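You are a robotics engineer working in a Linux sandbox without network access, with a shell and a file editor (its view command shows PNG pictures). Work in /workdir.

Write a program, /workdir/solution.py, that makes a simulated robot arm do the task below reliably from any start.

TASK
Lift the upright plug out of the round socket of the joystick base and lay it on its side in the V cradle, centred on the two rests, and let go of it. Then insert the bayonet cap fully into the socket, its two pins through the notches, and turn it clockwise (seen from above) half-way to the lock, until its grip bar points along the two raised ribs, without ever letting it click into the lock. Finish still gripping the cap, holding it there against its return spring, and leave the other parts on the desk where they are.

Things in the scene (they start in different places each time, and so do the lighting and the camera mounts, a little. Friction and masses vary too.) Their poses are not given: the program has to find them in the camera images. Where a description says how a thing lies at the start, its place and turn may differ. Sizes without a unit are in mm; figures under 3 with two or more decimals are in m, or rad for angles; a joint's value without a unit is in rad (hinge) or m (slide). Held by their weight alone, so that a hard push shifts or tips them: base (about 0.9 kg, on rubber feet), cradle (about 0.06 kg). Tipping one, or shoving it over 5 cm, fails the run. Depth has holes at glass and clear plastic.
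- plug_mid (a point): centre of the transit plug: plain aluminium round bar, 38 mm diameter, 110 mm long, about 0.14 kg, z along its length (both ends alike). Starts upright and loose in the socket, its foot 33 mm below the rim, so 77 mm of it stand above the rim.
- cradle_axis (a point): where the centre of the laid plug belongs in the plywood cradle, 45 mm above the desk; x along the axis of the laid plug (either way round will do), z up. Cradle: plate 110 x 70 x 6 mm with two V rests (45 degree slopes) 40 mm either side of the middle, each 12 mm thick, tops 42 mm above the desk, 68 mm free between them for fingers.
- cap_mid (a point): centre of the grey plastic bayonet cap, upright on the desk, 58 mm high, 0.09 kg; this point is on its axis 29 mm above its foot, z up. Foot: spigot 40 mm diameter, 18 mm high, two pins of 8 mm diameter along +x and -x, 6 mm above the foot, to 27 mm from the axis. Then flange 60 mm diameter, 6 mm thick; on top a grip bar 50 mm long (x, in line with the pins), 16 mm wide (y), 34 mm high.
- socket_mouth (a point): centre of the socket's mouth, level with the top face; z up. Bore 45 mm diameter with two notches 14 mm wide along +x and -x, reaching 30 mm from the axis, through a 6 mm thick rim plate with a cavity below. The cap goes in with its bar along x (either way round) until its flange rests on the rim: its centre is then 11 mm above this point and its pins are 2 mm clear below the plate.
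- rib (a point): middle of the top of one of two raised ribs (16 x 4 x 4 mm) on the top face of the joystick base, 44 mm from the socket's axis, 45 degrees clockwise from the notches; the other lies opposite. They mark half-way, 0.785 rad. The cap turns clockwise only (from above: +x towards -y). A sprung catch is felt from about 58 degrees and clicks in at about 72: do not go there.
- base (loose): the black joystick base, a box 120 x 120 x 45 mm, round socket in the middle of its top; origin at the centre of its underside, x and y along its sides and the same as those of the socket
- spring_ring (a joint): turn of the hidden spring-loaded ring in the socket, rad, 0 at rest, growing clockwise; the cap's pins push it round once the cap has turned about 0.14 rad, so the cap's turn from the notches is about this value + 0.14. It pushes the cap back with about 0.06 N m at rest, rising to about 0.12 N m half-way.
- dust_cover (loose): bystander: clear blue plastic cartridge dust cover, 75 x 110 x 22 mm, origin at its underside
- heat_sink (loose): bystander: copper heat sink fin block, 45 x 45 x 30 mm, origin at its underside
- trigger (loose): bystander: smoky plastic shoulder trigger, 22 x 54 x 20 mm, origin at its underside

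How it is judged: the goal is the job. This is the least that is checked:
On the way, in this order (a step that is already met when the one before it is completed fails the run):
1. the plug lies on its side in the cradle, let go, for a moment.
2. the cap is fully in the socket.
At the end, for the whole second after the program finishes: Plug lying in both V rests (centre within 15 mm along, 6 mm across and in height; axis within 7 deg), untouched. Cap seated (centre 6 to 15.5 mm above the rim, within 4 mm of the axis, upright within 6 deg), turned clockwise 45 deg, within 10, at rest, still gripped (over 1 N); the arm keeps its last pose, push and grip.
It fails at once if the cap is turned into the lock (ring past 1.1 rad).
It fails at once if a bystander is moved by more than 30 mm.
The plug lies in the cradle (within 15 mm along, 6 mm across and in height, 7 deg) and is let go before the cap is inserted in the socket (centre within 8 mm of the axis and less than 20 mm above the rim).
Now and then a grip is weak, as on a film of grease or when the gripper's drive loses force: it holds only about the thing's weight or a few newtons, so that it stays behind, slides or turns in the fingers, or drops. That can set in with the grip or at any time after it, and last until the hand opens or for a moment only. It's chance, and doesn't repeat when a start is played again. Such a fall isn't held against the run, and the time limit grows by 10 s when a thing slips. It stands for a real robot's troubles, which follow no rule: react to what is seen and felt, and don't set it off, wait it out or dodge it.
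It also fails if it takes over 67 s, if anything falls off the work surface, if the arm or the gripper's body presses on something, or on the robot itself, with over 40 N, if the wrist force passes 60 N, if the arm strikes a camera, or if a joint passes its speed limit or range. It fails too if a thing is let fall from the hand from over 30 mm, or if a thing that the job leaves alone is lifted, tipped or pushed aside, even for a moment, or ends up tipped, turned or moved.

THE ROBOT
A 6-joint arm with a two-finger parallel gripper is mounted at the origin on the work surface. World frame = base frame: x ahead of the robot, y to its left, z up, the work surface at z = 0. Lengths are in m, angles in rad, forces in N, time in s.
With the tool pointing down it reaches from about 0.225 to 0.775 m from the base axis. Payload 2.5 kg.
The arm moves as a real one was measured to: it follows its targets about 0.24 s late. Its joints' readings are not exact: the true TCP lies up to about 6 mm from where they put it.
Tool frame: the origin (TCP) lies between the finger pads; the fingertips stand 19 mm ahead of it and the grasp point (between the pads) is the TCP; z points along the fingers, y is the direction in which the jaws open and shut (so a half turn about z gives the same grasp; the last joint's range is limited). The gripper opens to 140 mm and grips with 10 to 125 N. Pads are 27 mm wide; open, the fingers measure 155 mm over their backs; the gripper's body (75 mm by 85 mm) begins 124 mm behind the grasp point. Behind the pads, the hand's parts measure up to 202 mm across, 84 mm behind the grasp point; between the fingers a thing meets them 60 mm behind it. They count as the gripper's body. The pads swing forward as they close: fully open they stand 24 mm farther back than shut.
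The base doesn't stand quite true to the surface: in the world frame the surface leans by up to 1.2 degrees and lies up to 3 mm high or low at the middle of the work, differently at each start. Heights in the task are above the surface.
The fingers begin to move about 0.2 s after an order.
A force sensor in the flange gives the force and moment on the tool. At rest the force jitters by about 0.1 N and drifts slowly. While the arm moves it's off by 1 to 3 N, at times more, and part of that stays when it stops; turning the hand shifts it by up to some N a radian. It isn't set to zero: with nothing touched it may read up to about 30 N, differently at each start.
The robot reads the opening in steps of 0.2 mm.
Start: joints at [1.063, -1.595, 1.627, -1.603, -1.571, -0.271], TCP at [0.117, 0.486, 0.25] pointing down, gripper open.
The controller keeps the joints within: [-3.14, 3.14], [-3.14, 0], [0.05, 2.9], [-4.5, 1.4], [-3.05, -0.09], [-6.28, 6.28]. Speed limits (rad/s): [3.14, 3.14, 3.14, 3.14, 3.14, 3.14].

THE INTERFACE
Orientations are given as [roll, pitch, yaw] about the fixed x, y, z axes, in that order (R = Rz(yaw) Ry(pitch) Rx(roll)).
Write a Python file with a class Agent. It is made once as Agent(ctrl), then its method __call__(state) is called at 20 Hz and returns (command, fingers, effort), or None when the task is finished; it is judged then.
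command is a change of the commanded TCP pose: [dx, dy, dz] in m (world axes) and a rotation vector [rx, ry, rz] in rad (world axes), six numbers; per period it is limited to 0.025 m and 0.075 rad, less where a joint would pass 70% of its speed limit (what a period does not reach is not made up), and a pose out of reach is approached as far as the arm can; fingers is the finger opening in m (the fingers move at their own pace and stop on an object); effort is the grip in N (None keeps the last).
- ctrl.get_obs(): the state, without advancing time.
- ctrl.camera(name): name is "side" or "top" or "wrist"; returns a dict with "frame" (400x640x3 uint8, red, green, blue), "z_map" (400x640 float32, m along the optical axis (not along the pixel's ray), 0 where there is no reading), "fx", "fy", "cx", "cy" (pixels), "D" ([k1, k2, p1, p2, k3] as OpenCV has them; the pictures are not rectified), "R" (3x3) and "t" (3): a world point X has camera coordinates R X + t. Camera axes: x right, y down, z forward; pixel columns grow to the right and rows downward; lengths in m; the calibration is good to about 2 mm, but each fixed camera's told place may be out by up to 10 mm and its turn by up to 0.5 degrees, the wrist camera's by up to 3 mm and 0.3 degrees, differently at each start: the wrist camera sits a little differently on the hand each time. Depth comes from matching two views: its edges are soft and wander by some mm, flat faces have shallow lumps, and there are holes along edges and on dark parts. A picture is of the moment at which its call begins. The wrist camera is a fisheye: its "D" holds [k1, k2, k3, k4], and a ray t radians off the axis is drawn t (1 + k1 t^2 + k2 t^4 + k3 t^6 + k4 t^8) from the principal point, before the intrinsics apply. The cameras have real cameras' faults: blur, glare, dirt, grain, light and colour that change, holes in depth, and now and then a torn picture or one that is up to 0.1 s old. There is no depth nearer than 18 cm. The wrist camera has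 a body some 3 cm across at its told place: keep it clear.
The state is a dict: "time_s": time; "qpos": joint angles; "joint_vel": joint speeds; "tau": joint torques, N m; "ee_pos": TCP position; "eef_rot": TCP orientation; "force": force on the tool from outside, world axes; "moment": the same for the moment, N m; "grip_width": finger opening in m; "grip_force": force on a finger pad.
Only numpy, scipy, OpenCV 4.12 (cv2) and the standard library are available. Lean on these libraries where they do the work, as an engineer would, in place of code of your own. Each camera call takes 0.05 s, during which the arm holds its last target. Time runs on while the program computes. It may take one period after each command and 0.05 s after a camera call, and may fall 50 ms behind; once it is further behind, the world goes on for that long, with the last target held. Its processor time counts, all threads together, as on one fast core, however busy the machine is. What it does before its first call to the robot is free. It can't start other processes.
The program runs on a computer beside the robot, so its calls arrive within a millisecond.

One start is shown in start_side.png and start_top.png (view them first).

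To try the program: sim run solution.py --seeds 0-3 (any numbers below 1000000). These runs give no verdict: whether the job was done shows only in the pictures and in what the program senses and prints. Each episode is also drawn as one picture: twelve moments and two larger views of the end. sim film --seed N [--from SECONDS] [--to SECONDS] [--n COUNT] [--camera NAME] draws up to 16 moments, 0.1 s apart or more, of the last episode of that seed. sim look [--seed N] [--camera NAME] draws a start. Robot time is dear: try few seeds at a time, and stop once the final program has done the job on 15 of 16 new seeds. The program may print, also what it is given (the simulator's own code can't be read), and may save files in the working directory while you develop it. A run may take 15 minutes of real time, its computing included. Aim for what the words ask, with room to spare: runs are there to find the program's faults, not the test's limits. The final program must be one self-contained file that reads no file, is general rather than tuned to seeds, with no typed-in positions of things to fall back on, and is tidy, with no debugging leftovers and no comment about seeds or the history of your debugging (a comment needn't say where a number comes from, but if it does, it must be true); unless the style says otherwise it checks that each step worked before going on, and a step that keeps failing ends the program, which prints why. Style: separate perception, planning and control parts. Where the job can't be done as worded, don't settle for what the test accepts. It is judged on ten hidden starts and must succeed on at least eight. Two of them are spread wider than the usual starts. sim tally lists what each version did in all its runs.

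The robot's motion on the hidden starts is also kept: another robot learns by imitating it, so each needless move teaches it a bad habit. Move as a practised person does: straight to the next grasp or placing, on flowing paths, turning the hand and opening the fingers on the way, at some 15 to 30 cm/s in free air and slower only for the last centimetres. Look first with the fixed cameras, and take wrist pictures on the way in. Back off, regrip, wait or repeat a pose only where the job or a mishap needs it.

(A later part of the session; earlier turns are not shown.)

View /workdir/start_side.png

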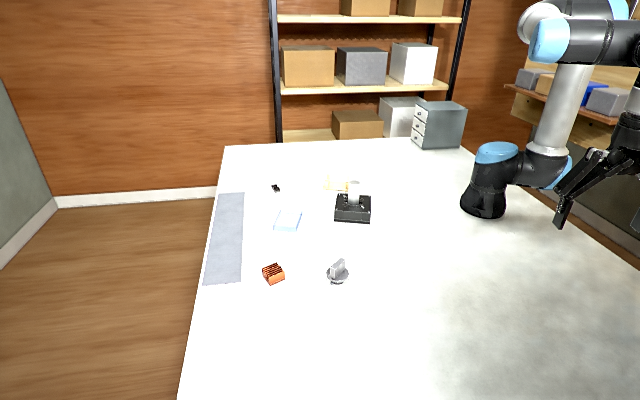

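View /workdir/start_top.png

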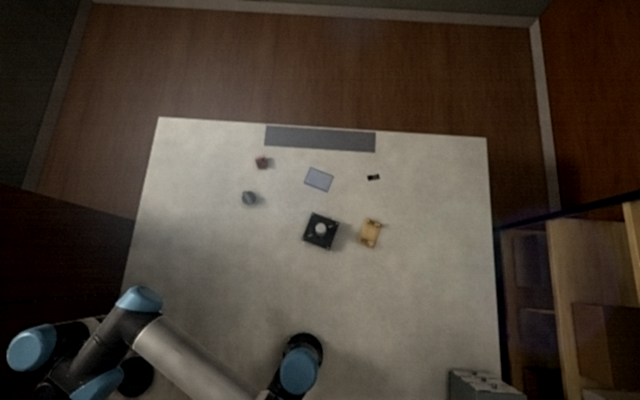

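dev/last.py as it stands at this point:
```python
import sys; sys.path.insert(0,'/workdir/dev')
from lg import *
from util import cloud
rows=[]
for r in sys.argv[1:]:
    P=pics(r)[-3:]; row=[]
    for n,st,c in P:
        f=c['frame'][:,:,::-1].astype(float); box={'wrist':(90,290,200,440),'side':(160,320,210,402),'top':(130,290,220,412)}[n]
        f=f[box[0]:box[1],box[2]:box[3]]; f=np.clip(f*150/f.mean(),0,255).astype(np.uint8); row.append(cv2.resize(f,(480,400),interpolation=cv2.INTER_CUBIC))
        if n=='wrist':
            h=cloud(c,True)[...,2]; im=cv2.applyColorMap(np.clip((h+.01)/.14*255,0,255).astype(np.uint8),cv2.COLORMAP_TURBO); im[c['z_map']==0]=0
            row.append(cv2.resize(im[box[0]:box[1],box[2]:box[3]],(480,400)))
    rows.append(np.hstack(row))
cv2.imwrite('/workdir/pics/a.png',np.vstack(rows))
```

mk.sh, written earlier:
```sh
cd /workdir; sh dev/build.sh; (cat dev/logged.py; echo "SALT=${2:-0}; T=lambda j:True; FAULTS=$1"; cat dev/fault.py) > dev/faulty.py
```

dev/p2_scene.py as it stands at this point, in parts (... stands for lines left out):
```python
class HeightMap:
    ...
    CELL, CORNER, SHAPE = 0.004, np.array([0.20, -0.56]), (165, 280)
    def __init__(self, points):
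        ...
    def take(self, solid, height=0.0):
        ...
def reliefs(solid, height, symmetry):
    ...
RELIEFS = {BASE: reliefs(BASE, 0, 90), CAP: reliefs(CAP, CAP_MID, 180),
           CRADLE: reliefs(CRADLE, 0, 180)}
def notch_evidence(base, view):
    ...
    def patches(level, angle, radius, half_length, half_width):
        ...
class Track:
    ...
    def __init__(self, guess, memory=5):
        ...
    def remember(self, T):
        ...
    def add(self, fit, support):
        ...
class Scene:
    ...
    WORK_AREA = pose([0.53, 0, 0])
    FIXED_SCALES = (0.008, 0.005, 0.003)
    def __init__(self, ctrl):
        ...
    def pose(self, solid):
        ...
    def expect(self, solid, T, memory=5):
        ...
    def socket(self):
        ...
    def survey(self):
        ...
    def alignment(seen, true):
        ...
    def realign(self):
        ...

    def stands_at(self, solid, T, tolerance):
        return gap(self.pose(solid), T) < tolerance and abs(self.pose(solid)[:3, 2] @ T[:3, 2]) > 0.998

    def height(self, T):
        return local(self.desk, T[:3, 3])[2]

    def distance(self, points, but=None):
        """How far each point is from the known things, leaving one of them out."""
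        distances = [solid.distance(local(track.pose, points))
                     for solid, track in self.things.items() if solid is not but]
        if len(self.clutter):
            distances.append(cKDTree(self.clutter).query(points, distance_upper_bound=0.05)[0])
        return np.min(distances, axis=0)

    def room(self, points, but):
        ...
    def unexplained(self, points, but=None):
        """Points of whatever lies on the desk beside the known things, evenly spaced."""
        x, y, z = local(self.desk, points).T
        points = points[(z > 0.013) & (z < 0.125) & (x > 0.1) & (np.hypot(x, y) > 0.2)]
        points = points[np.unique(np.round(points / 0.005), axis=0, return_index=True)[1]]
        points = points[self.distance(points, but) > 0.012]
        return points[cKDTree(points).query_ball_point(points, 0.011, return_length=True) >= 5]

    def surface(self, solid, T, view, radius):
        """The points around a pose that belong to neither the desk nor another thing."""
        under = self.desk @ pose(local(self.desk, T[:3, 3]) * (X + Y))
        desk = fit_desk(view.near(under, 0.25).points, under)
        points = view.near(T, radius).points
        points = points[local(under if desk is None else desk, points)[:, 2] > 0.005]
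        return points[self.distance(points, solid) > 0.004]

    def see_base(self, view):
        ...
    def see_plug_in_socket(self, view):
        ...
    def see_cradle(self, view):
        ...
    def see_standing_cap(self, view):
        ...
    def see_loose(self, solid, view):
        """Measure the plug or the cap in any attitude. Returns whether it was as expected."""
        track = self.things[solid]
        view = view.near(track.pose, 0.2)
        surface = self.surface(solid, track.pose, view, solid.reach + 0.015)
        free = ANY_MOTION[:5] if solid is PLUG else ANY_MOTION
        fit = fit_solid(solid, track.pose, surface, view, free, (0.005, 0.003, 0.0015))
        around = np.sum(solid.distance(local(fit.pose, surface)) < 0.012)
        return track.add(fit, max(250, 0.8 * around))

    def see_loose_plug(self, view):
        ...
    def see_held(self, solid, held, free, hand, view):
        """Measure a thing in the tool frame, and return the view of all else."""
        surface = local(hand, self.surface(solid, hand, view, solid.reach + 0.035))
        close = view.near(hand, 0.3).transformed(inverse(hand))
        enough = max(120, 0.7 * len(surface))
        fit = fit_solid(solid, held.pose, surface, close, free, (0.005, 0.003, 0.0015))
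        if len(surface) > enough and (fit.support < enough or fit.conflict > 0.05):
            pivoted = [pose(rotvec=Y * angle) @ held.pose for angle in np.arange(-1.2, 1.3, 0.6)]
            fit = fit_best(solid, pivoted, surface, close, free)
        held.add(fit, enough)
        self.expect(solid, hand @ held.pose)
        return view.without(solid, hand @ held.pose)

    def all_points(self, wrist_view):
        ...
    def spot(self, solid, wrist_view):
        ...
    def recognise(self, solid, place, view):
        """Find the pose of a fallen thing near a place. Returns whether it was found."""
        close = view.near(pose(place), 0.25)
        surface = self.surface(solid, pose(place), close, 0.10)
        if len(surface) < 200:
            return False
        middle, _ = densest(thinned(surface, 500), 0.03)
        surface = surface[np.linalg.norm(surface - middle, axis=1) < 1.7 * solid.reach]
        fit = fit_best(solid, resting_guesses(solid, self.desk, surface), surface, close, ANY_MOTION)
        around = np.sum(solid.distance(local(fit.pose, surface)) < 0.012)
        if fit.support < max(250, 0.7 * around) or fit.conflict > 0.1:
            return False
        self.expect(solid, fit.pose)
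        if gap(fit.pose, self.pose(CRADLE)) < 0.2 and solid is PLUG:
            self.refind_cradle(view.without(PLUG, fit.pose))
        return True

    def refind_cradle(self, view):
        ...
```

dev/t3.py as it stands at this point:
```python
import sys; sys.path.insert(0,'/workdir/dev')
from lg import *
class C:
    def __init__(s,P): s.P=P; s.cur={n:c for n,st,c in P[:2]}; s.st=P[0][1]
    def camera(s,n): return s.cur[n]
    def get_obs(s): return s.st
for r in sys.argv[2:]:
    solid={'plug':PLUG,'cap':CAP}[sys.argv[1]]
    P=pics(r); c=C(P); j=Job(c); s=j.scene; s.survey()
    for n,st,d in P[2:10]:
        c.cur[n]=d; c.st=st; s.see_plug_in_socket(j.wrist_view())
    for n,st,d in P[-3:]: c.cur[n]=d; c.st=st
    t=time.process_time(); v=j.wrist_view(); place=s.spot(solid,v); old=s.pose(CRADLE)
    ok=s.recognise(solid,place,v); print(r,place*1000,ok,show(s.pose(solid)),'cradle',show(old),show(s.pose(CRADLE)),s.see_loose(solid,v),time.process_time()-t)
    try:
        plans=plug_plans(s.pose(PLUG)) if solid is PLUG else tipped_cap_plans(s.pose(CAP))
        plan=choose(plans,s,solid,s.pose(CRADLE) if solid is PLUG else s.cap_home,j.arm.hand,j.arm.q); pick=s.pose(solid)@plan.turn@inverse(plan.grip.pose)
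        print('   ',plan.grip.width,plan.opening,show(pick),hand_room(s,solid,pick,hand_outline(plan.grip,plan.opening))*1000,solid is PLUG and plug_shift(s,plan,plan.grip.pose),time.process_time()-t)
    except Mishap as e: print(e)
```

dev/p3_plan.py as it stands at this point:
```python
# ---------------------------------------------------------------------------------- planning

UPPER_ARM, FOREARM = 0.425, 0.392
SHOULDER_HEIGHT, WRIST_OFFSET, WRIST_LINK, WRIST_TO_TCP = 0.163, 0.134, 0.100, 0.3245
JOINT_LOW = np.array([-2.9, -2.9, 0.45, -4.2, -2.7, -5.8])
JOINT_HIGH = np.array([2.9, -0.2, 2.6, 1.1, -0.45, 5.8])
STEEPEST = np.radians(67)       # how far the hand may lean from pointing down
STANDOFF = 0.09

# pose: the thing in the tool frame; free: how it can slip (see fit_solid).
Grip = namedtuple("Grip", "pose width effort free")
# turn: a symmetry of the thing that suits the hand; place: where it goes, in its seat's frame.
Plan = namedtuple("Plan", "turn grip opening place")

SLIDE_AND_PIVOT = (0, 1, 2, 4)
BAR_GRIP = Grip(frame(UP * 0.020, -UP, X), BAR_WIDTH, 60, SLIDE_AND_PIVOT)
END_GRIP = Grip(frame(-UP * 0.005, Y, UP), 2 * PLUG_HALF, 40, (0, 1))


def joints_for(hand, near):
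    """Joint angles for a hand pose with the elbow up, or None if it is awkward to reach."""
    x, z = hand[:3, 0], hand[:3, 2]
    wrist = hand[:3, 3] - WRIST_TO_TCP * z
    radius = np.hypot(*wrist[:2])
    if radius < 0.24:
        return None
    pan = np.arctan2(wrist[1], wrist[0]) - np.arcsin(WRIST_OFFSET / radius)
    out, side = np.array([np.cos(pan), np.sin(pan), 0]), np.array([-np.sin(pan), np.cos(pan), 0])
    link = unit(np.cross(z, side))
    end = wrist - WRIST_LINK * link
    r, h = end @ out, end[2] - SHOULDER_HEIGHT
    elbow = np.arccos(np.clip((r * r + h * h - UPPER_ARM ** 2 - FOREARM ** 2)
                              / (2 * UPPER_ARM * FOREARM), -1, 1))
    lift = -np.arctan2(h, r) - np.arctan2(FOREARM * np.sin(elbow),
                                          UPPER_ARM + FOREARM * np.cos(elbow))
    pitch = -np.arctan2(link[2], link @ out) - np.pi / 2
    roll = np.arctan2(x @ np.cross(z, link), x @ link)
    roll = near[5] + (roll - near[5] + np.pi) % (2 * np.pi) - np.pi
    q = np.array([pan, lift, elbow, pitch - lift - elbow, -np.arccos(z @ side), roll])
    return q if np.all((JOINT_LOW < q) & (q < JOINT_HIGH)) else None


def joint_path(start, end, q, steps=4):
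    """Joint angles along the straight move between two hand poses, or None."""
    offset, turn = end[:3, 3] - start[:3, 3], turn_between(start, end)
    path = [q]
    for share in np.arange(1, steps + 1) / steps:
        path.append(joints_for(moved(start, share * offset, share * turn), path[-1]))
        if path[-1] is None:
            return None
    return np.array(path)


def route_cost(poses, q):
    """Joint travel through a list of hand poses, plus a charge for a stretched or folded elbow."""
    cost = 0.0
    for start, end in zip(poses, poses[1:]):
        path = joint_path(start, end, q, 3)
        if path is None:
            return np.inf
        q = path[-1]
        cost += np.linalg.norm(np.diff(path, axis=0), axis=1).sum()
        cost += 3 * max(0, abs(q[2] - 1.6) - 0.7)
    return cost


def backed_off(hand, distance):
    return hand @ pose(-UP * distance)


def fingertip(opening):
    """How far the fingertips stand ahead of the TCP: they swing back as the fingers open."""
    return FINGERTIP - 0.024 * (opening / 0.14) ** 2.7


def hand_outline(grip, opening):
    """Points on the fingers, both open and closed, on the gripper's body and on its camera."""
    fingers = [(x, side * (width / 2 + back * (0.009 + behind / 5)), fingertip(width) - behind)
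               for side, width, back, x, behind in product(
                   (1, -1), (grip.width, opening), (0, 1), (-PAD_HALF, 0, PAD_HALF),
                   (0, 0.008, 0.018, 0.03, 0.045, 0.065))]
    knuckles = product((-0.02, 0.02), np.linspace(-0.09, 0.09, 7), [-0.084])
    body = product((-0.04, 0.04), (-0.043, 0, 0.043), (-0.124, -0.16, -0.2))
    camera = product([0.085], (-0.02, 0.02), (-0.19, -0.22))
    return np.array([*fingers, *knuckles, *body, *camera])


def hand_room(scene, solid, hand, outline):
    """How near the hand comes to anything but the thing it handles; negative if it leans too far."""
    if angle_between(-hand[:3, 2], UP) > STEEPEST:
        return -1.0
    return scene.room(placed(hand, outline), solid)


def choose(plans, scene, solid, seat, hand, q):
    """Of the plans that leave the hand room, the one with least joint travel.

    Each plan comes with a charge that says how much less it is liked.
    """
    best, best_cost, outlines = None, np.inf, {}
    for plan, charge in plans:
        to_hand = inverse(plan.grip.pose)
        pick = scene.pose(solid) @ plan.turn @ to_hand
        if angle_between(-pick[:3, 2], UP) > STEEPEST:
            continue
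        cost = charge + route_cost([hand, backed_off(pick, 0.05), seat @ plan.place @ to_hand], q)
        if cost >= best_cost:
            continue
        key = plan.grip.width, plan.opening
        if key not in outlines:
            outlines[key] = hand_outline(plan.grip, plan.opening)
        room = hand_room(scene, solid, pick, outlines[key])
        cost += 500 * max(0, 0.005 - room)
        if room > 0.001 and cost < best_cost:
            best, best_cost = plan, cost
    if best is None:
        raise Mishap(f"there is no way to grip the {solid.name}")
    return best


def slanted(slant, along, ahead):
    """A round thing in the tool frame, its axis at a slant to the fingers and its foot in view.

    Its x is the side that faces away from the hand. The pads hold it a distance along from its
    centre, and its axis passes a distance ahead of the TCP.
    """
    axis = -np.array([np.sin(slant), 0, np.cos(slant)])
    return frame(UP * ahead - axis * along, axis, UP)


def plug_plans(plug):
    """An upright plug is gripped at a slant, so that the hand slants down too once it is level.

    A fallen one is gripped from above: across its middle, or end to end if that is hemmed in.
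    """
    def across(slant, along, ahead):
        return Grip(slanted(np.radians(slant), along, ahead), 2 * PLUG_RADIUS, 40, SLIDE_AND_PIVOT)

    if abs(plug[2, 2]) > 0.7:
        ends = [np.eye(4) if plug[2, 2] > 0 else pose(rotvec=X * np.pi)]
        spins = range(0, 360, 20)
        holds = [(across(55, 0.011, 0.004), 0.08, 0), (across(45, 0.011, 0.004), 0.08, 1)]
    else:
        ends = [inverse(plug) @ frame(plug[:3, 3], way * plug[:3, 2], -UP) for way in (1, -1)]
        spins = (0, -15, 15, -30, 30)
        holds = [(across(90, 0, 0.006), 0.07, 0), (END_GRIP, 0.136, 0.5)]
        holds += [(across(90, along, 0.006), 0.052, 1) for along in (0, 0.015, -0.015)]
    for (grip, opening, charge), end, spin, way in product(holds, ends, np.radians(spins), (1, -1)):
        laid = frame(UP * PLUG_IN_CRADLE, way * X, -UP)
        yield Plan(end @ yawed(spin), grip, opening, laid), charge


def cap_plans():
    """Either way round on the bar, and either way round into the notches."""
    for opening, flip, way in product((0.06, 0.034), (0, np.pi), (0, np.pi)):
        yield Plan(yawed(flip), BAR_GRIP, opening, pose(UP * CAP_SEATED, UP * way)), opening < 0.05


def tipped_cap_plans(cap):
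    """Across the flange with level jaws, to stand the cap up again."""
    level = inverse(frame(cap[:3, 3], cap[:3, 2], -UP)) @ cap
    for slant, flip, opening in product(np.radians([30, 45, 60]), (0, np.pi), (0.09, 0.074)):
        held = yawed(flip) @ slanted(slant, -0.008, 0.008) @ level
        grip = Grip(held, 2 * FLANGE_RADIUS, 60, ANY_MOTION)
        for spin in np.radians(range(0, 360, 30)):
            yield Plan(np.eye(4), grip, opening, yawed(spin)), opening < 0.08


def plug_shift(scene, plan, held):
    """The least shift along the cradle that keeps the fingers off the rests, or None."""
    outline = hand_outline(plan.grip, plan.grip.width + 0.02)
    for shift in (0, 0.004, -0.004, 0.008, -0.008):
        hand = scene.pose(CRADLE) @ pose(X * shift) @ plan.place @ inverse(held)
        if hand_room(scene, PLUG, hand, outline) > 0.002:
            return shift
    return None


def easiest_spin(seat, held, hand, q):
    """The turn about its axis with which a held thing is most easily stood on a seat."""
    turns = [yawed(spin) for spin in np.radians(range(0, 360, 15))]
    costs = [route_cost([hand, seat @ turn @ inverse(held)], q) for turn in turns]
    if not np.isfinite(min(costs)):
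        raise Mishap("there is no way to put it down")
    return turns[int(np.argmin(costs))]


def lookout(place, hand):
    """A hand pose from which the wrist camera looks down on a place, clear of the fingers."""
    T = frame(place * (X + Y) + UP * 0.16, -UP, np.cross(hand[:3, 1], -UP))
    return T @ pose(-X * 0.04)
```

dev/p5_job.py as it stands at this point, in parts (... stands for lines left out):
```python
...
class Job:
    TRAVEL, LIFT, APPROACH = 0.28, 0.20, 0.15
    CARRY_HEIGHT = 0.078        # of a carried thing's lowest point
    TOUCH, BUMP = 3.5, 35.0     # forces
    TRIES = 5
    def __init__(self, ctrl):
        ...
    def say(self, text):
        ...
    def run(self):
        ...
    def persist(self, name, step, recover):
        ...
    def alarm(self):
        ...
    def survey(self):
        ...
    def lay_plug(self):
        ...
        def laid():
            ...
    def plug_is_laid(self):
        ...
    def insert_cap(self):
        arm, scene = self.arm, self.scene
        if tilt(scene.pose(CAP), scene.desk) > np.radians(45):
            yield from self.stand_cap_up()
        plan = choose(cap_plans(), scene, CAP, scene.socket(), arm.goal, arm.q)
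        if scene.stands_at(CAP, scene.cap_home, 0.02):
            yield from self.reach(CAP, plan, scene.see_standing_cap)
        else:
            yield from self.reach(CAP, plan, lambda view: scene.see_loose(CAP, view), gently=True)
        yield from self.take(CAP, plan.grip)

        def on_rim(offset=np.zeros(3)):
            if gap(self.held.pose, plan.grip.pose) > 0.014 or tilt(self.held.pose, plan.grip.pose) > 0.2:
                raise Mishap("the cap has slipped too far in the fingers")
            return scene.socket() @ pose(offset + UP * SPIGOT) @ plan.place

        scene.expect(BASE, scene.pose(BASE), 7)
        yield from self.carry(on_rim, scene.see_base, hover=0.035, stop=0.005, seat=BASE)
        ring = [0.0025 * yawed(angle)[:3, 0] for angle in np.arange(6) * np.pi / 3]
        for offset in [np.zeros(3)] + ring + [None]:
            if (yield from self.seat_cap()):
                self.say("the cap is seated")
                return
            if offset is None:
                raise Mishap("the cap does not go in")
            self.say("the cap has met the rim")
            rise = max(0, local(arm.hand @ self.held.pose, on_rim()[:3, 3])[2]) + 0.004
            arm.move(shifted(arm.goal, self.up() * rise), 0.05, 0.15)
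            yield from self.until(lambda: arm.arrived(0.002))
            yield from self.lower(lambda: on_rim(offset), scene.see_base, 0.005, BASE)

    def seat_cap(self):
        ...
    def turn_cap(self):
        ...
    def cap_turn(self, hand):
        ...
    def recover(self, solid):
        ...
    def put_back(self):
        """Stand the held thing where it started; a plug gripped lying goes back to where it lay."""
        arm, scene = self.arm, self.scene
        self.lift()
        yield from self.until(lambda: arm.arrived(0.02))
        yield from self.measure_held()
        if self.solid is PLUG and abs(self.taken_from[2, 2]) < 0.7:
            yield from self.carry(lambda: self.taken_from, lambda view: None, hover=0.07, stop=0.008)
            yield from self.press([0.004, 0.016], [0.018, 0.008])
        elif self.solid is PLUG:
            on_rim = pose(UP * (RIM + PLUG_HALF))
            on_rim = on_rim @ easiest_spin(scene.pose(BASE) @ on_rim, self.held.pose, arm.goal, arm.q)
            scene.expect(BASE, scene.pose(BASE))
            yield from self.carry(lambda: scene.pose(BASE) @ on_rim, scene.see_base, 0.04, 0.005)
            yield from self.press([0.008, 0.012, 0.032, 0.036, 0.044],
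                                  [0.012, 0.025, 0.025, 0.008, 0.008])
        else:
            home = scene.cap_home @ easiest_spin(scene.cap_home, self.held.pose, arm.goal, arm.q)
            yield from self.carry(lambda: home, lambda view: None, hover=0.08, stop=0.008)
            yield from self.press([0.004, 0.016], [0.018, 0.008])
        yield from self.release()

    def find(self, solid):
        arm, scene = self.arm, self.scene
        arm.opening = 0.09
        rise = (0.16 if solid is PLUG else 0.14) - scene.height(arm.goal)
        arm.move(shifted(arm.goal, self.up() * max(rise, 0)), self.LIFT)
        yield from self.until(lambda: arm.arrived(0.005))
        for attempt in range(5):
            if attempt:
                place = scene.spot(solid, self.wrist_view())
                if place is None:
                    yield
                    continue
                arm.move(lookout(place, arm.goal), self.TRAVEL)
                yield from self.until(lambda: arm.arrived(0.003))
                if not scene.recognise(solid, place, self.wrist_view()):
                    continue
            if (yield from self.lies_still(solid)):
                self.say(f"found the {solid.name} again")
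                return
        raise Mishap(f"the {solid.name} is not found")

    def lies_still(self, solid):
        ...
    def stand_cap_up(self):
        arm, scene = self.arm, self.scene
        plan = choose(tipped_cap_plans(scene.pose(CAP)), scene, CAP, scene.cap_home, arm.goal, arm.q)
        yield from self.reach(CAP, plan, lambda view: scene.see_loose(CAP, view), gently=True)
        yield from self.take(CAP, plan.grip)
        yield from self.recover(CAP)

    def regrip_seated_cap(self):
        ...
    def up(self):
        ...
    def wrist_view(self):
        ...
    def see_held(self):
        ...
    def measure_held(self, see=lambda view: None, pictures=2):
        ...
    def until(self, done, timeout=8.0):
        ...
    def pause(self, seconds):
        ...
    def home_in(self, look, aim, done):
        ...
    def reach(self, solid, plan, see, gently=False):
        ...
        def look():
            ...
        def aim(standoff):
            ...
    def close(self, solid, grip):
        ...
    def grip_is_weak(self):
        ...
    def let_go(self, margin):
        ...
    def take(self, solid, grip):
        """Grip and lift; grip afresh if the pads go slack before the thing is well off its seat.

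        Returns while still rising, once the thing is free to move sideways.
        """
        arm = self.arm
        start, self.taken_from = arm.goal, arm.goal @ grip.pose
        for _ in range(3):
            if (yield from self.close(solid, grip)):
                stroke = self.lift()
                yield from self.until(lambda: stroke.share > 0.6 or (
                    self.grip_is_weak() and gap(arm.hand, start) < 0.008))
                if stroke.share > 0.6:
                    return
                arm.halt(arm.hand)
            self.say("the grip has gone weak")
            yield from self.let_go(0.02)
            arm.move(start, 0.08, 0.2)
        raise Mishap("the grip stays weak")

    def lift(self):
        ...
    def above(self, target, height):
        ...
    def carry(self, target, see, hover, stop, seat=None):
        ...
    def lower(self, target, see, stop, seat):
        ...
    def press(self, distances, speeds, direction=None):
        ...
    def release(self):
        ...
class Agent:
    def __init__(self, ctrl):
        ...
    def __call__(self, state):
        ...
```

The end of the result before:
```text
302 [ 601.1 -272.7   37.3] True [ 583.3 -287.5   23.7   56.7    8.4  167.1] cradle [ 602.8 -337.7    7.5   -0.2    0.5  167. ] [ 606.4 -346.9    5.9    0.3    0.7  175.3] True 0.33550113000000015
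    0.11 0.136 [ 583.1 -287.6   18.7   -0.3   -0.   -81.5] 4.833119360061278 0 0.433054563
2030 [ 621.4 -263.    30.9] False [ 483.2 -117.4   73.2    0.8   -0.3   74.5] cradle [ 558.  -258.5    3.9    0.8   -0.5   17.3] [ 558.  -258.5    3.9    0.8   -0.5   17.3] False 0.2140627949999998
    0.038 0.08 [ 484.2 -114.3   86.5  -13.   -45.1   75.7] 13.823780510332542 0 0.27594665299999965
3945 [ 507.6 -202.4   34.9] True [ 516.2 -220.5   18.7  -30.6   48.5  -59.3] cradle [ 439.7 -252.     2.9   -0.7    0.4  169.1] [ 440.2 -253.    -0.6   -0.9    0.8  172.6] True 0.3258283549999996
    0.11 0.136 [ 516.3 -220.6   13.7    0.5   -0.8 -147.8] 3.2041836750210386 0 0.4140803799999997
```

```bash
cd /workdir; python3 - <<'E'
s=open('dev/p2_scene.py').read()
s=s.replace('''    def distance(self, points, but=None):
        """How far each point is from the known things, leaving one of them out."""''','''    def distance(self, points, *but):
        """How far each point is from the known things, leaving some of them out."""''').replace("if solid is not but]","if solid not in but]")
s=s.replace('''    def surface(self, solid, T, view, radius):
        """The points around a pose that belong to neither the desk nor another thing."""''','''    def surface(self, view, T, radius, *of):
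        """The points around a pose that are not the desk's, nor of things other than those named."""''').replace("self.distance(points, solid) > 0.004","self.distance(points, *of) > 0.004")
s=s.replace("self.surface(solid, track.pose, view, solid.reach + 0.015)","self.surface(view, track.pose, solid.reach + 0.015, solid)")
s=s.replace("self.surface(solid, hand, view, solid.reach + 0.035)","self.surface(view, hand, solid.reach + 0.035, solid)")
s=s.replace('''        surface = self.surface(solid, pose(place), close, 0.10)
''','''        surface = self.surface(close, pose(place), 0.11, solid, CRADLE)
        surface = surface[local(self.desk, surface)[:, 2] > 0.012]
''')
s=s.replace("max(250, 0.7 * around) or","max(250, 0.6 * around) or")
open('dev/p2_scene.py','w').write(s)
E
sh dev/mk.sh "[('plugdrop',PLUG,T,0.9,2.4,.3,.01),('capdrop',CAP,T,0.9,1.5,.3,.01)]"; OPENBLAS_NUM_THREADS=1 python3 dev/t3.py plug 302 2030 3945;  sim run dev/faulty.py --seeds 8-11
```

```text
302 [ 601.1 -272.7   37.3] True [ 582.2 -287.7   23.7   56.7    8.5  -82.5] cradle [ 602.8 -337.7    7.5   -0.2    0.5  167. ] [ 606.4 -346.9    5.9    0.3    0.7  175.3] True 0.576825792
    0.11 0.136 [ 583.  -287.6   18.7   -0.3   -0.   -81.5] 4.841747595899524 0 0.7459820029999997
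2030 [ 621.4 -263.    30.9] True [ 586.8 -253.    20.1  -56.8   -7.6  -45.2] cradle [ 558.  -258.5    3.9    0.8   -0.5   17.3] [ 571.  -304.6    1.8    0.7   -0.     7.4] True 0.3581747070000003
    0.11 0.136 [ 587.3 -253.    15.    -0.8   -0.1   97.6] 1.1393323451244068 0 0.4726014959999998
3945 [ 507.6 -202.4   34.9] True [ 516.4 -220.9   18.8  -30.6   48.4  -61.4] cradle [ 439.7 -252.     2.9   -0.7    0.4  169.1] [ 440.2 -253.    -0.6   -0.9    0.8  172.6] True 0.47767249300000003
    0.11 0.136 [ 516.3 -220.6   13.7    0.5   -0.8 -147.8] 3.20438580519859 0 0.5757333149999999
seed 8: ran (30.96 s, 1.51 s of it while the program computed)
  peaks (forces smoothed over 0.04 s; joint_speed as a share of its limit): {'wrist_N': 8.96, 'joint_speed': 0.44}
  printed:
      fault plugdrop at 6.39
      4.7 s  the grip has gone weak
      7.0 s  trying to lay the plug: the plug has slipped out of the fingers
      9.5 s  found the plug again
     18.9 s  the plug lies in the cradle
      fault capdrop at 24.49
     25.1 s  trying to insert the cap: the cap has slipped out of the fingers
     27.6 s  found the cap again
     27.6 s  trying to insert the cap: there is no way to grip the cap
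     28.1 s  found the cap again
     28.1 s  trying to insert the cap: there is no way to grip the cap
     28.6 s  found the cap again
     28.6 s  trying to insert the cap: there is no way to grip the cap
     29.2 s  found the cap again
     29.2 s  trying to insert the cap: there is no way to grip the cap
     29.2 s  stopping: could not insert the cap in 5 tries
    /workdir/data/r_302
seed 9: ran (30.67 s, 1.57 s of it while the program computed)
  peaks (forces smoothed over 0.04 s; joint_speed as a share of its limit): {'wrist_N': 16.01, 'joint_speed': 0.31}
  printed:
      fault plugdrop at 6.46
      7.2 s  trying to lay the plug: the plug has slipped out of the fingers
      9.9 s  found the plug again
     18.4 s  the plug lies in the cradle
      fault capdrop at 23.92
     24.6 s  trying to insert the cap: the cap has slipped out of the fingers
     27.4 s  found the cap again
     27.4 s  trying to insert the cap: there is no way to grip the cap
     27.9 s  found the cap again
     27.9 s  trying to insert the cap: there is no way to grip the cap
     28.4 s  found the cap again
     28.4 s  trying to insert the cap: there is no way to grip the cap
     28.9 s  found the cap again
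     28.9 s  trying to insert the cap: there is no way to grip the cap
     28.9 s  stopping: could not insert the cap in 5 tries
    /workdir/data/r_2447
seed 10: ran (41.85 s, 1.4 s of it while the program computed)
  peaks (forces smoothed over 0.04 s; joint_speed as a share of its limit): {'wrist_N': 13.88, 'joint_speed': 0.34}
  printed:
      fault plugdrop at 6.33
      7.0 s  trying to lay the plug: the plug has slipped out of the fingers
      9.8 s  found the plug again
     18.9 s  the plug lies in the cradle
      fault capdrop at 24.38
     25.0 s  trying to insert the cap: the cap has slipped out of the fingers
     27.7 s  found the cap again
     38.0 s  the cap is seated
     40.1 s  holding the cap turned 44.4 degrees clockwise, its centre 11.4 mm above the rim
    /workdir/data/r_2030
seed 11: ran (31.35 s, 1.45 s of it while the program computed)
  peaks (forces smoothed over 0.04 s; joint_speed as a share of its limit): {'wrist_N': 9.32, 'joint_speed': 0.42}
  printed:
      fault plugdrop at 6.02
      6.7 s  trying to lay the plug: the plug has slipped out of the fingers
      9.3 s  found the plug again
     19.2 s  the plug lies in the cradle
      fault capdrop at 24.64
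     25.3 s  trying to insert the cap: the cap has slipped out of the fingers
     28.2 s  found the cap again
     28.2 s  trying to insert the cap: there is no way to grip the cap
     28.7 s  found the cap again
     28.7 s  trying to insert the cap: there is no way to grip the cap
     29.2 s  found the cap again
     29.2 s  trying to insert the cap: there is no way to grip the cap
     29.7 s  found the cap again
     29.7 s  trying to insert the cap: there is no way to grip the cap
     29.7 s  stopping: could not insert the cap in 5 tries
    /workdir/data/r_3945
seed 8 drawn, picture: /workdir/pics/film_22_8.png
seed 9 drawn, picture: /workdir/pics/film_22_9.png
seed 10 drawn, picture: /workdir/pics/film_22_10.png
seed 11 drawn, picture: /workdir/pics/film_22_11.png
4 run
```

```bash
cd /workdir; python3 dev/last.py 302 2447 3945; for r in 302 2447 3945 2030; do python3 dev/lg.py fits $r 26 29 | grep cap | tail -2;python3 dev/lg.py fits $r 0 5 | grep base | tail -1; done;  python3 dev/lg.py log 302 4.3 4.9
```

View /workdir/pics/a.png

```text
28.45 ['cap'] [495.5  86.1  62.1  10.  -55.9  10.5] 867 0.00 
28.55 ['cap'] [496.1  85.6  62.   10.7 -55.8  11.2] 873 0.00 
3.40 ['base'] [495.3 104.7   5.1   0.1   0.2  13.9] 3245 0.00 
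28.73 ['cap'] [443.7  22.7  32.9 -50.4 -26.2 -10.7] 488 0.00 
28.82 ['cap'] [443.7  22.5  33.  -50.1 -26.7  -2.7] 499 0.00 
3.88 ['base'] [ 457.3 -108.6    5.1    0.6    0.4   13.5] 3322 0.00 
28.57 ['cap'] [503.1 171.   19.1 -48.1   0.8 -91. ] 711 0.00 
28.97 ['cap'] [503.1 170.8  19.  -48.1   0.6 -90.9] 704 0.00 
4.04 ['base'] [584.4 -68.    3.5  -0.7   0.6  69.2] 3146 0.00 
28.74 ['cap'] [ 473.7   31.6   33.2    0.3   -0.1 -121.7] 673 0.00 
28.89 ['cap'] [ 474.4   32.6   33.3   -0.2   -0.6 -124.1] 644 0.00 
3.88 ['base'] [ 482.6 -116.4    6.4    0.8   -0.2   74.6] 3228 0.00 
4.30 [496.2 108.   85.5] [ 0.  -0.2 -0.1] yaw 93.4 [1.7 5.7 9.3] mz -0.052 w 45.2 g 0.0 cpu 0
4.35 [496.3 107.9  85.6] [-0.1 -0.1 -0. ] yaw 93.4 [ 0.8  7.5 13.2] mz -0.365 w 35.9 g 41.2 cpu 0
4.40 [496.3 107.9  85.7] [-0.1 -0.1  1. ] yaw 93.4 [ 1.3  7.  12.4] mz -0.299 w 35.9 g 41.2 cpu 0
4.45 [496.3 107.9  85.7] [-0.1 -0.1  3.5] yaw 93.4 [ 1.3  7.2 12.5] mz -0.299 w 35.9 g 41.2 cpu 0
4.50 [496.3 107.9  85.7] [-0.  -0.1  7.9] yaw 93.4 [ 2.   6.6 10.9] mz -0.158 w 35.9 g 41.2 cpu 0
4.55 [496.2 107.9  85.9] [ 0.1 -0.1 14. ] yaw 93.4 [1.5 6.3 7.8] mz -0.096 w 35.9 g 41.0 cpu 1
4.60 [496.1 107.9  86.5] [ 0.2  0.  21.1] yaw 93.5 [1.1 5.4 7.9] mz -0.094 w 36.5 g 30.0 cpu 0
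4.65 [496.1 107.8  88.2] [0. 0. 0.] yaw 93.5 [1.6 5.  8.4] mz -0.052 w 37.5 g 7.5 cpu 0
4.70 [496.1 107.8  91. ] [-0.   0.  -2.8] yaw 93.5 [1.9 6.5 8. ] mz -0.058 w 37.7 g 5.5 cpu 0
4.75 [496.3 107.9  93.9] [-0.2 -0.1 -5.7] yaw 93.4 [1.8 5.7 9.9] mz -0.098 w 37.7 g 5.2 cpu 0
4.80 [496.5 108.   94.3] [-0.4 -0.2 -6.1] yaw 93.4 [1.8 5.5 9.8] mz -0.035 w 37.7 g 5.1 cpu 0
4.85 [496.4 107.9  93.3] [-0.3 -0.1 -5.1] yaw 93.4 [2.6 5.7 9.6] mz 0.046 w 37.7 g 5.1 cpu 0
4.90 [496.3 107.9  92. ] [-0.1 -0.1 -4.2] yaw 93.4 [2.5 4.8 9.5] mz -0.039 w 47.6 g 0.0 cpu 0
```

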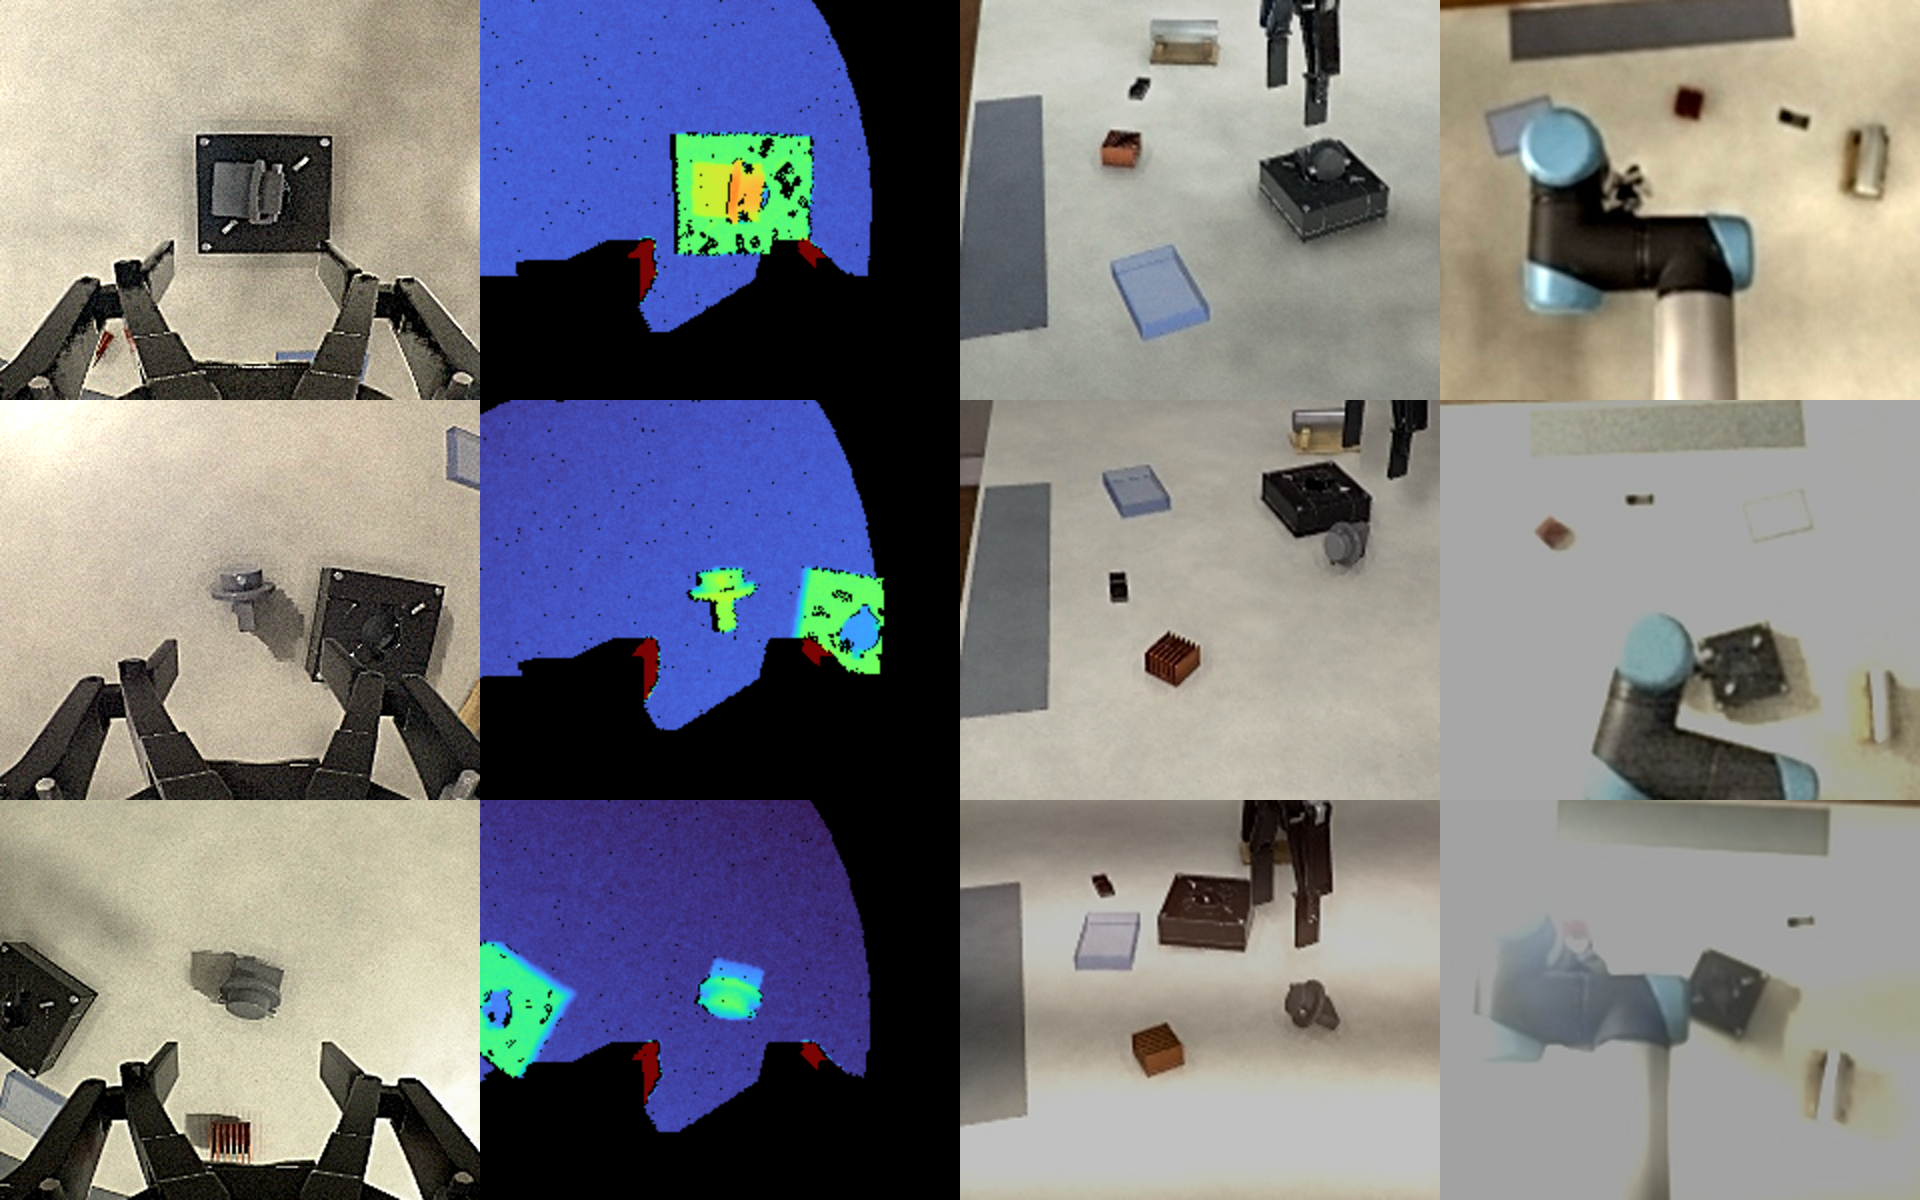

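```bash
cd /workdir; cat >> dev/t3.py <<'E'
    if solid is CAP:
        s.expect(PLUG,s.pose(CRADLE)@frame(UP*.045,X,-UP)); print('elev',np.degrees(np.arcsin(s.pose(CAP)[2,2])),'home',show(s.cap_home),j.arm.q)
        res={}
        for plan,ch in tipped_cap_plans(s.pose(CAP)):
            th=inverse(plan.grip.pose); pick=s.pose(CAP)@th; O=hand_outline(plan.grip,plan.opening); P_=placed(pick,O); D=np.minimum(local(s.desk,P_)[:,2],s.distance(P_,CAP))
            k=(round(np.degrees(angle_between(-pick[:3,2],UP))),round(pick[2,0],1),plan.opening,round(D.min()*1000,1),str(O[D.argmin()]*1000),str(joints_for(pick,j.arm.q)),route_cost([j.arm.hand,backed_off(pick,.05)],j.arm.q))
            res[k]=min(res.get(k,np.inf),route_cost([j.arm.hand,backed_off(pick,.05),s.cap_home@plan.place@th],j.arm.q))
        for k,v in res.items(): print('     ',k,v)
E
sed -i 's/    t=time.process_time(); v=j.wrist_view()/    if solid is CAP: s.expect(PLUG,s.pose(CRADLE)@frame(UP*.045,X,-UP))\n    t=time.process_time(); v=j.wrist_view()/' dev/t3.py
OPENBLAS_NUM_THREADS=1 python3 dev/t3.py cap 302 2447 3945 | sed 's/np.float64//g'
```

```text
302 [493.5  83.2  70.2] True [495.8  85.9  62.   10.5 -55.7  11.1] cradle [ 603.2 -337.6    7.2   -0.1    0.5  167. ] [ 603.2 -337.6    7.2   -0.1    0.5  167. ] True 1.2043208609999998
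there is no way to grip the cap
elev -8.123574736493152 home [499.1 259.1  33.7   0.    0.5 139.9] [-0.1 -1.5  1.7 -1.8 -1.6 -3.5]
      (68, (0.9), 0.09, (-2.8), '[-13.5 -39.   16.6]', '[-0.6 -1.   1.7 -1.2 -0.8 -2.8]', (1.4778997903009992)) 3.938228058789692
      (68, (0.9), 0.074, (-2.8), '[-13.5 -39.   16.6]', '[-0.6 -1.   1.7 -1.2 -0.8 -2.8]', (1.4778997903009992)) 3.938228058789692
      (68, (-0.9), 0.09, (-2.8), '[13.5 39.  16.6]', 'None', inf) inf
      (68, (-0.9), 0.074, (-2.8), '[13.5 39.  16.6]', 'None', inf) inf
      (53, (0.8), 0.09, (-3.0), '[-13.5 -39.   16.6]', '[-0.5 -1.2  1.8 -1.5 -0.9 -2.5]', (1.3800160046121472)) 3.9608319111845187
      (53, (0.8), 0.074, (-3.0), '[-13.5 -39.   16.6]', '[-0.5 -1.2  1.8 -1.5 -0.9 -2.5]', (1.3800160046121472)) 3.9608319111845187
      (53, (-0.8), 0.09, (-3.0), '[13.5 39.  16.6]', '[-0.5 -1.2  1.8 -1.5 -0.9 -5.7]', (2.6849451040359336)) 5.353974848902912
      (53, (-0.8), 0.074, (-3.0), '[13.5 39.  16.6]', '[-0.5 -1.2  1.8 -1.5 -0.9 -5.7]', (2.6849451040359336)) 5.353974848902912
      (38, (0.6), 0.09, (-2.2), '[-13.5 -39.   16.6]', '[-0.4 -1.3  1.9 -1.7 -1.1 -2.3]', (1.3593983514117132)) 4.093054588641308
      (38, (0.6), 0.074, (-2.2), '[-13.5 -39.   16.6]', '[-0.4 -1.3  1.9 -1.7 -1.1 -2.3]', (1.3593983514117132)) 4.093054588641308
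      (38, (-0.6), 0.09, (-2.2), '[13.5 39.  16.6]', '[-0.4 -1.3  1.9 -1.7 -1.1 -5.5]', (2.2851825053397405)) 5.0188387425693355
      (38, (-0.6), 0.074, (-2.2), '[13.5 39.  16.6]', '[-0.4 -1.3  1.9 -1.7 -1.1 -5.5]', (2.2851825053397405)) 5.0188387425693355
2447 [452.3  31.   52.4] True [443.7  22.7  33.1 -50.5 -25.9  -4.1] cradle [ 380.7 -322.6    7.     0.6    0.4   -2.4] [ 380.7 -322.6    7.     0.6    0.4   -2.4] True 1.224410979
there is no way to grip the cap
elev -7.354393528798305 home [579.8 262.9  30.4   0.6   0.5  64.4] [-0.3 -1.8  2.  -1.8 -1.6 -0.7]
      (67, (0.9), 0.09, (-4.9), '[-13.5  67.  -53.3]', 'None', inf) inf
      (67, (0.9), 0.074, (0.5), '[-20.  90. -84.]', 'None', inf) inf
      (67, (-0.9), 0.09, (-4.9), '[ 13.5 -67.  -53.3]', 'None', inf) inf
      (67, (-0.9), 0.074, (0.5), '[ 20. -90. -84.]', 'None', inf) inf
      (52, (0.8), 0.09, (1.6), '[-13.5  63.  -33.3]', 'None', inf) inf
      (52, (0.8), 0.074, (9.2), '[-13.5  59.  -50.3]', 'None', inf) inf
      (52, (-0.8), 0.09, (1.6), '[ 13.5 -63.  -33.3]', 'None', inf) inf
      (52, (-0.8), 0.074, (9.2), '[ 13.5 -59.  -50.3]', 'None', inf) inf
      (37, (0.6), 0.09, (7.8), '[-13.5  60.  -18.3]', 'None', inf) inf
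      (37, (0.6), 0.074, (12.8), '[-13.5  55.  -30.3]', 'None', inf) inf
      (37, (-0.6), 0.09, (7.8), '[ 13.5 -60.  -18.3]', 'None', inf) inf
      (37, (-0.6), 0.074, (12.8), '[ 13.5 -55.  -30.3]', 'None', inf) inf
3945 [502.4 168.4  42.1] True [503.  170.9  19.1 -48.2   1.  -91.3] cradle [ 439.8 -252.1    2.7   -0.8    0.4  169.1] [ 439.8 -252.1    2.7   -0.8    0.4  169.1] True 0.8856528329999991
there is no way to grip the cap
elev -32.7898181023531 home [573.3 304.3  29.   -0.9   0.3  97.7] [ 0.1 -1.4  1.7 -1.8 -1.6 -3.3]
      (93, (1.0), 0.09, (-24.3), '[ -40.   43. -200.]', 'None', inf) inf
      (93, (1.0), 0.074, (-24.3), '[ -40.   43. -200.]', 'None', inf) inf
      (93, (-1.0), 0.09, (-69.8), '[  85.  -20. -220.]', 'None', inf) inf
      (93, (-1.0), 0.074, (-69.8), '[  85.  -20. -220.]', 'None', inf) inf
      (78, (1.0), 0.09, (7.6), '[-13.5  39.   16.6]', 'None', inf) inf
      (78, (1.0), 0.074, (7.6), '[-13.5  39.   16.6]', 'None', inf) inf
      (78, (-1.0), 0.09, (-15.2), '[  85.  -20. -190.]', 'None', inf) inf
      (78, (-1.0), 0.074, (-15.2), '[  85.  -20. -190.]', 'None', inf) inf
      (63, (0.9), 0.09, (6.7), '[-13.5  39.   16.6]', 'None', inf) inf
      (63, (0.9), 0.074, (6.7), '[-13.5  39.   16.6]', 'None', inf) inf
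      (63, (-0.9), 0.09, (6.7), '[ 13.5 -39.   16.6]', 'None', inf) inf
      (63, (-0.9), 0.074, (6.7), '[ 13.5 -39.   16.6]', 'None', inf) inf
```

```bash
cd /workdir; python3 - <<'E'
s=open('dev/p3_plan.py').read()
a=s.index("def tipped_cap_plans"); b=s.index("def plug_shift")
s=s[:a]+'''def flange_grip(cap, slant, flip, ahead=0.008):
    """A grip with level jaws across the flange of a tipped cap."""
    level = inverse(frame(cap[:3, 3], cap[:3, 2], -UP)) @ cap
    held = yawed(flip) @ slanted(np.radians(slant), -0.008, ahead) @ level
    return Grip(held, 2 * FLANGE_RADIUS, 60, ANY_MOTION)


def tipped_cap_plans(cap):
    """Best with a slant that lets the cap be stood up at once; else one that only lets it be moved."""
    for slant, flip, ahead, opening in product((45, 60, 90, 120), (0, np.pi), (0.008, 0.012), (0.09, 0.074)):
        charge = 10 * (slant > 60) + (ahead > 0.01) + (opening < 0.08)
        yield Plan(np.eye(4), flange_grip(cap, slant, flip, ahead), opening, None), charge


def handy_lying_poses(scene, cap, q):
    """Ways to lay a tipped cap at its starting place from which it can be stood up."""
    level = inverse(frame(cap[:3, 3], cap[:3, 2], -UP)) @ cap
    rise = max(cap[2, 2], -0.5)
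    for heading in np.radians(range(0, 360, 20)):
        axis = np.sqrt(1 - rise ** 2) * yawed(heading)[:3, 0] + rise * UP
        lying = frame(scene.cap_home[:3, 3], axis, -UP) @ level
        grip = flange_grip(lying, 60, 0)
        hand = lying @ inverse(grip.pose)
        angles = joints_for(hand, q)
        if (angles is not None and 1.0 < angles[2] < 2.2
                and hand_room(scene, CAP, hand, hand_outline(grip, 0.09)) > 0.008):
            yield lying


'''+s[b:]
a=s.index("def easiest_spin"); b=s.index("def lookout")
s=s[:a]+'''def spins_of(T):
    return [T @ yawed(spin) for spin in np.radians(range(0, 360, 15))]


def easiest(targets, scene, solid, grip, held, hand, q):
    """The target to which a held thing is most easily brought, or None."""
    outline = hand_outline(grip, grip.width + 0.02)
    best, best_cost = None, np.inf
    for target in targets:
        end = target @ inverse(held)
        cost = route_cost([hand, end], q)
        if cost < best_cost and hand_room(scene, solid, end, outline) > 0.001:
            best, best_cost = target, cost
    return best


'''+s[b:]
s=s.replace("""        cost = charge + route_cost([hand, backed_off(pick, 0.05), seat @ plan.place @ to_hand], q)
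""","""        route = [hand, backed_off(pick, 0.05)]
        route.append(pick if plan.place is None else seat @ plan.place @ to_hand)
        cost = charge + route_cost(route, q)
""")
s=s.replace("place: where it goes, in its seat's frame.","place: where it goes in its seat's frame, if known.")
open('dev/p3_plan.py','w').write(s)

s=open('dev/p5_job.py').read()
a=s.index("        if self.solid is PLUG and abs(self.taken_from"); b=s.index("    def find(self")
s=s[:a]+'''        on_rim = scene.pose(BASE) @ pose(UP * (RIM + PLUG_HALF))
        if self.solid is CAP:
            choices = spins_of(scene.cap_home), handy_lying_poses(scene, self.taken_from, arm.q)
        else:
            choices = spins_of(on_rim), [self.taken_from]
        for targets in choices:
            target = easiest(targets, scene, self.solid, self.grip, self.held.pose, arm.goal, arm.q)
            if target is not None:
                break
        else:
            raise Mishap(f"there is no way to put the {self.solid.name} down")
        if gap(target, on_rim) < 0.001:
            in_base = inverse(scene.pose(BASE)) @ target
            scene.expect(BASE, scene.pose(BASE))
            yield from self.carry(lambda: scene.pose(BASE) @ in_base, scene.see_base, 0.04, 0.005)
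            yield from self.press([0.008, 0.012, 0.032, 0.036, 0.044],
                                  [0.012, 0.025, 0.025, 0.008, 0.008])
        else:
            yield from self.carry(lambda: target, lambda view: None, 0.08, 0.008)
            yield from self.press([0.004, 0.024], [0.018, 0.012])
        yield from self.release()

'''+s[b:]
s=s.replace('"""Stand the held thing where it started; a plug gripped lying goes back to where it lay."""','"""Stand the held thing where it started or, if the grip does not allow that, lay it down."""')
s=s.replace("""        if tilt(scene.pose(CAP), scene.desk) > np.radians(45):
            yield from self.stand_cap_up()
""","""        for _ in range(2):
            if tilt(scene.pose(CAP), scene.desk) > np.radians(45):
                yield from self.stand_cap_up()
""")
s=s.replace("""        self.lift()
        yield from self.until(lambda: arm.arrived(0.02))
""","""        self.lift()
        yield from self.until(lambda: arm.time_left < 0.3)
""")
s=s.replace("scene, CAP, scene.cap_home, arm.goal","scene, CAP, None, arm.goal")
open('dev/p5_job.py','w').write(s)
s=open('dev/t3.py').read(); open('dev/t3.py','w').write(s[:s.index("    if solid is CAP:\n")]+"    if solid is CAP: print(len(list(handy_lying_poses(s,s.pose(CAP),j.arm.q))))\n")
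E
sh dev/mk.sh "[('capdrop',CAP,T,0.9,1.5,.3,.01)]"; OPENBLAS_NUM_THREADS=1 python3 dev/t3.py cap 302 2447 3945
```

```text
302 [493.5  83.2  70.2] True [495.8  85.9  62.   10.5 -55.7  11.1] cradle [ 603.2 -337.6    7.2   -0.1    0.5  167. ] [ 603.2 -337.6    7.2   -0.1    0.5  167. ] True 0.8289823939999998
    0.06 0.09 [494.7  92.   75.   -1.5   8.  100.7] 6.454163940272345 False 0.8653301090000001
13
2447 [452.3  31.   52.4] True [443.7  22.7  33.1 -50.5 -25.9  -4.1] cradle [ 380.7 -322.6    7.     0.6    0.4   -2.4] [ 380.7 -322.6    7.     0.6    0.4   -2.4] True 0.8161570489999996
    0.06 0.09 [449.8  25.8  42.    6.5   3.3  27.2] 12.877261670134754 False 0.8387148300000002
7
3945 [502.4 168.4  42.1] True [503.  170.9  19.1 -48.2   1.  -91.3] cradle [ 439.8 -252.1    2.7   -0.8    0.4  169.1] [ 439.8 -252.1    2.7   -0.8    0.4  169.1] True 0.8439343429999999
    0.06 0.09 [509.3 170.7  31.4   2.8  -0.  179. ] 13.633429680606595 False 0.8623283590000002
6
```

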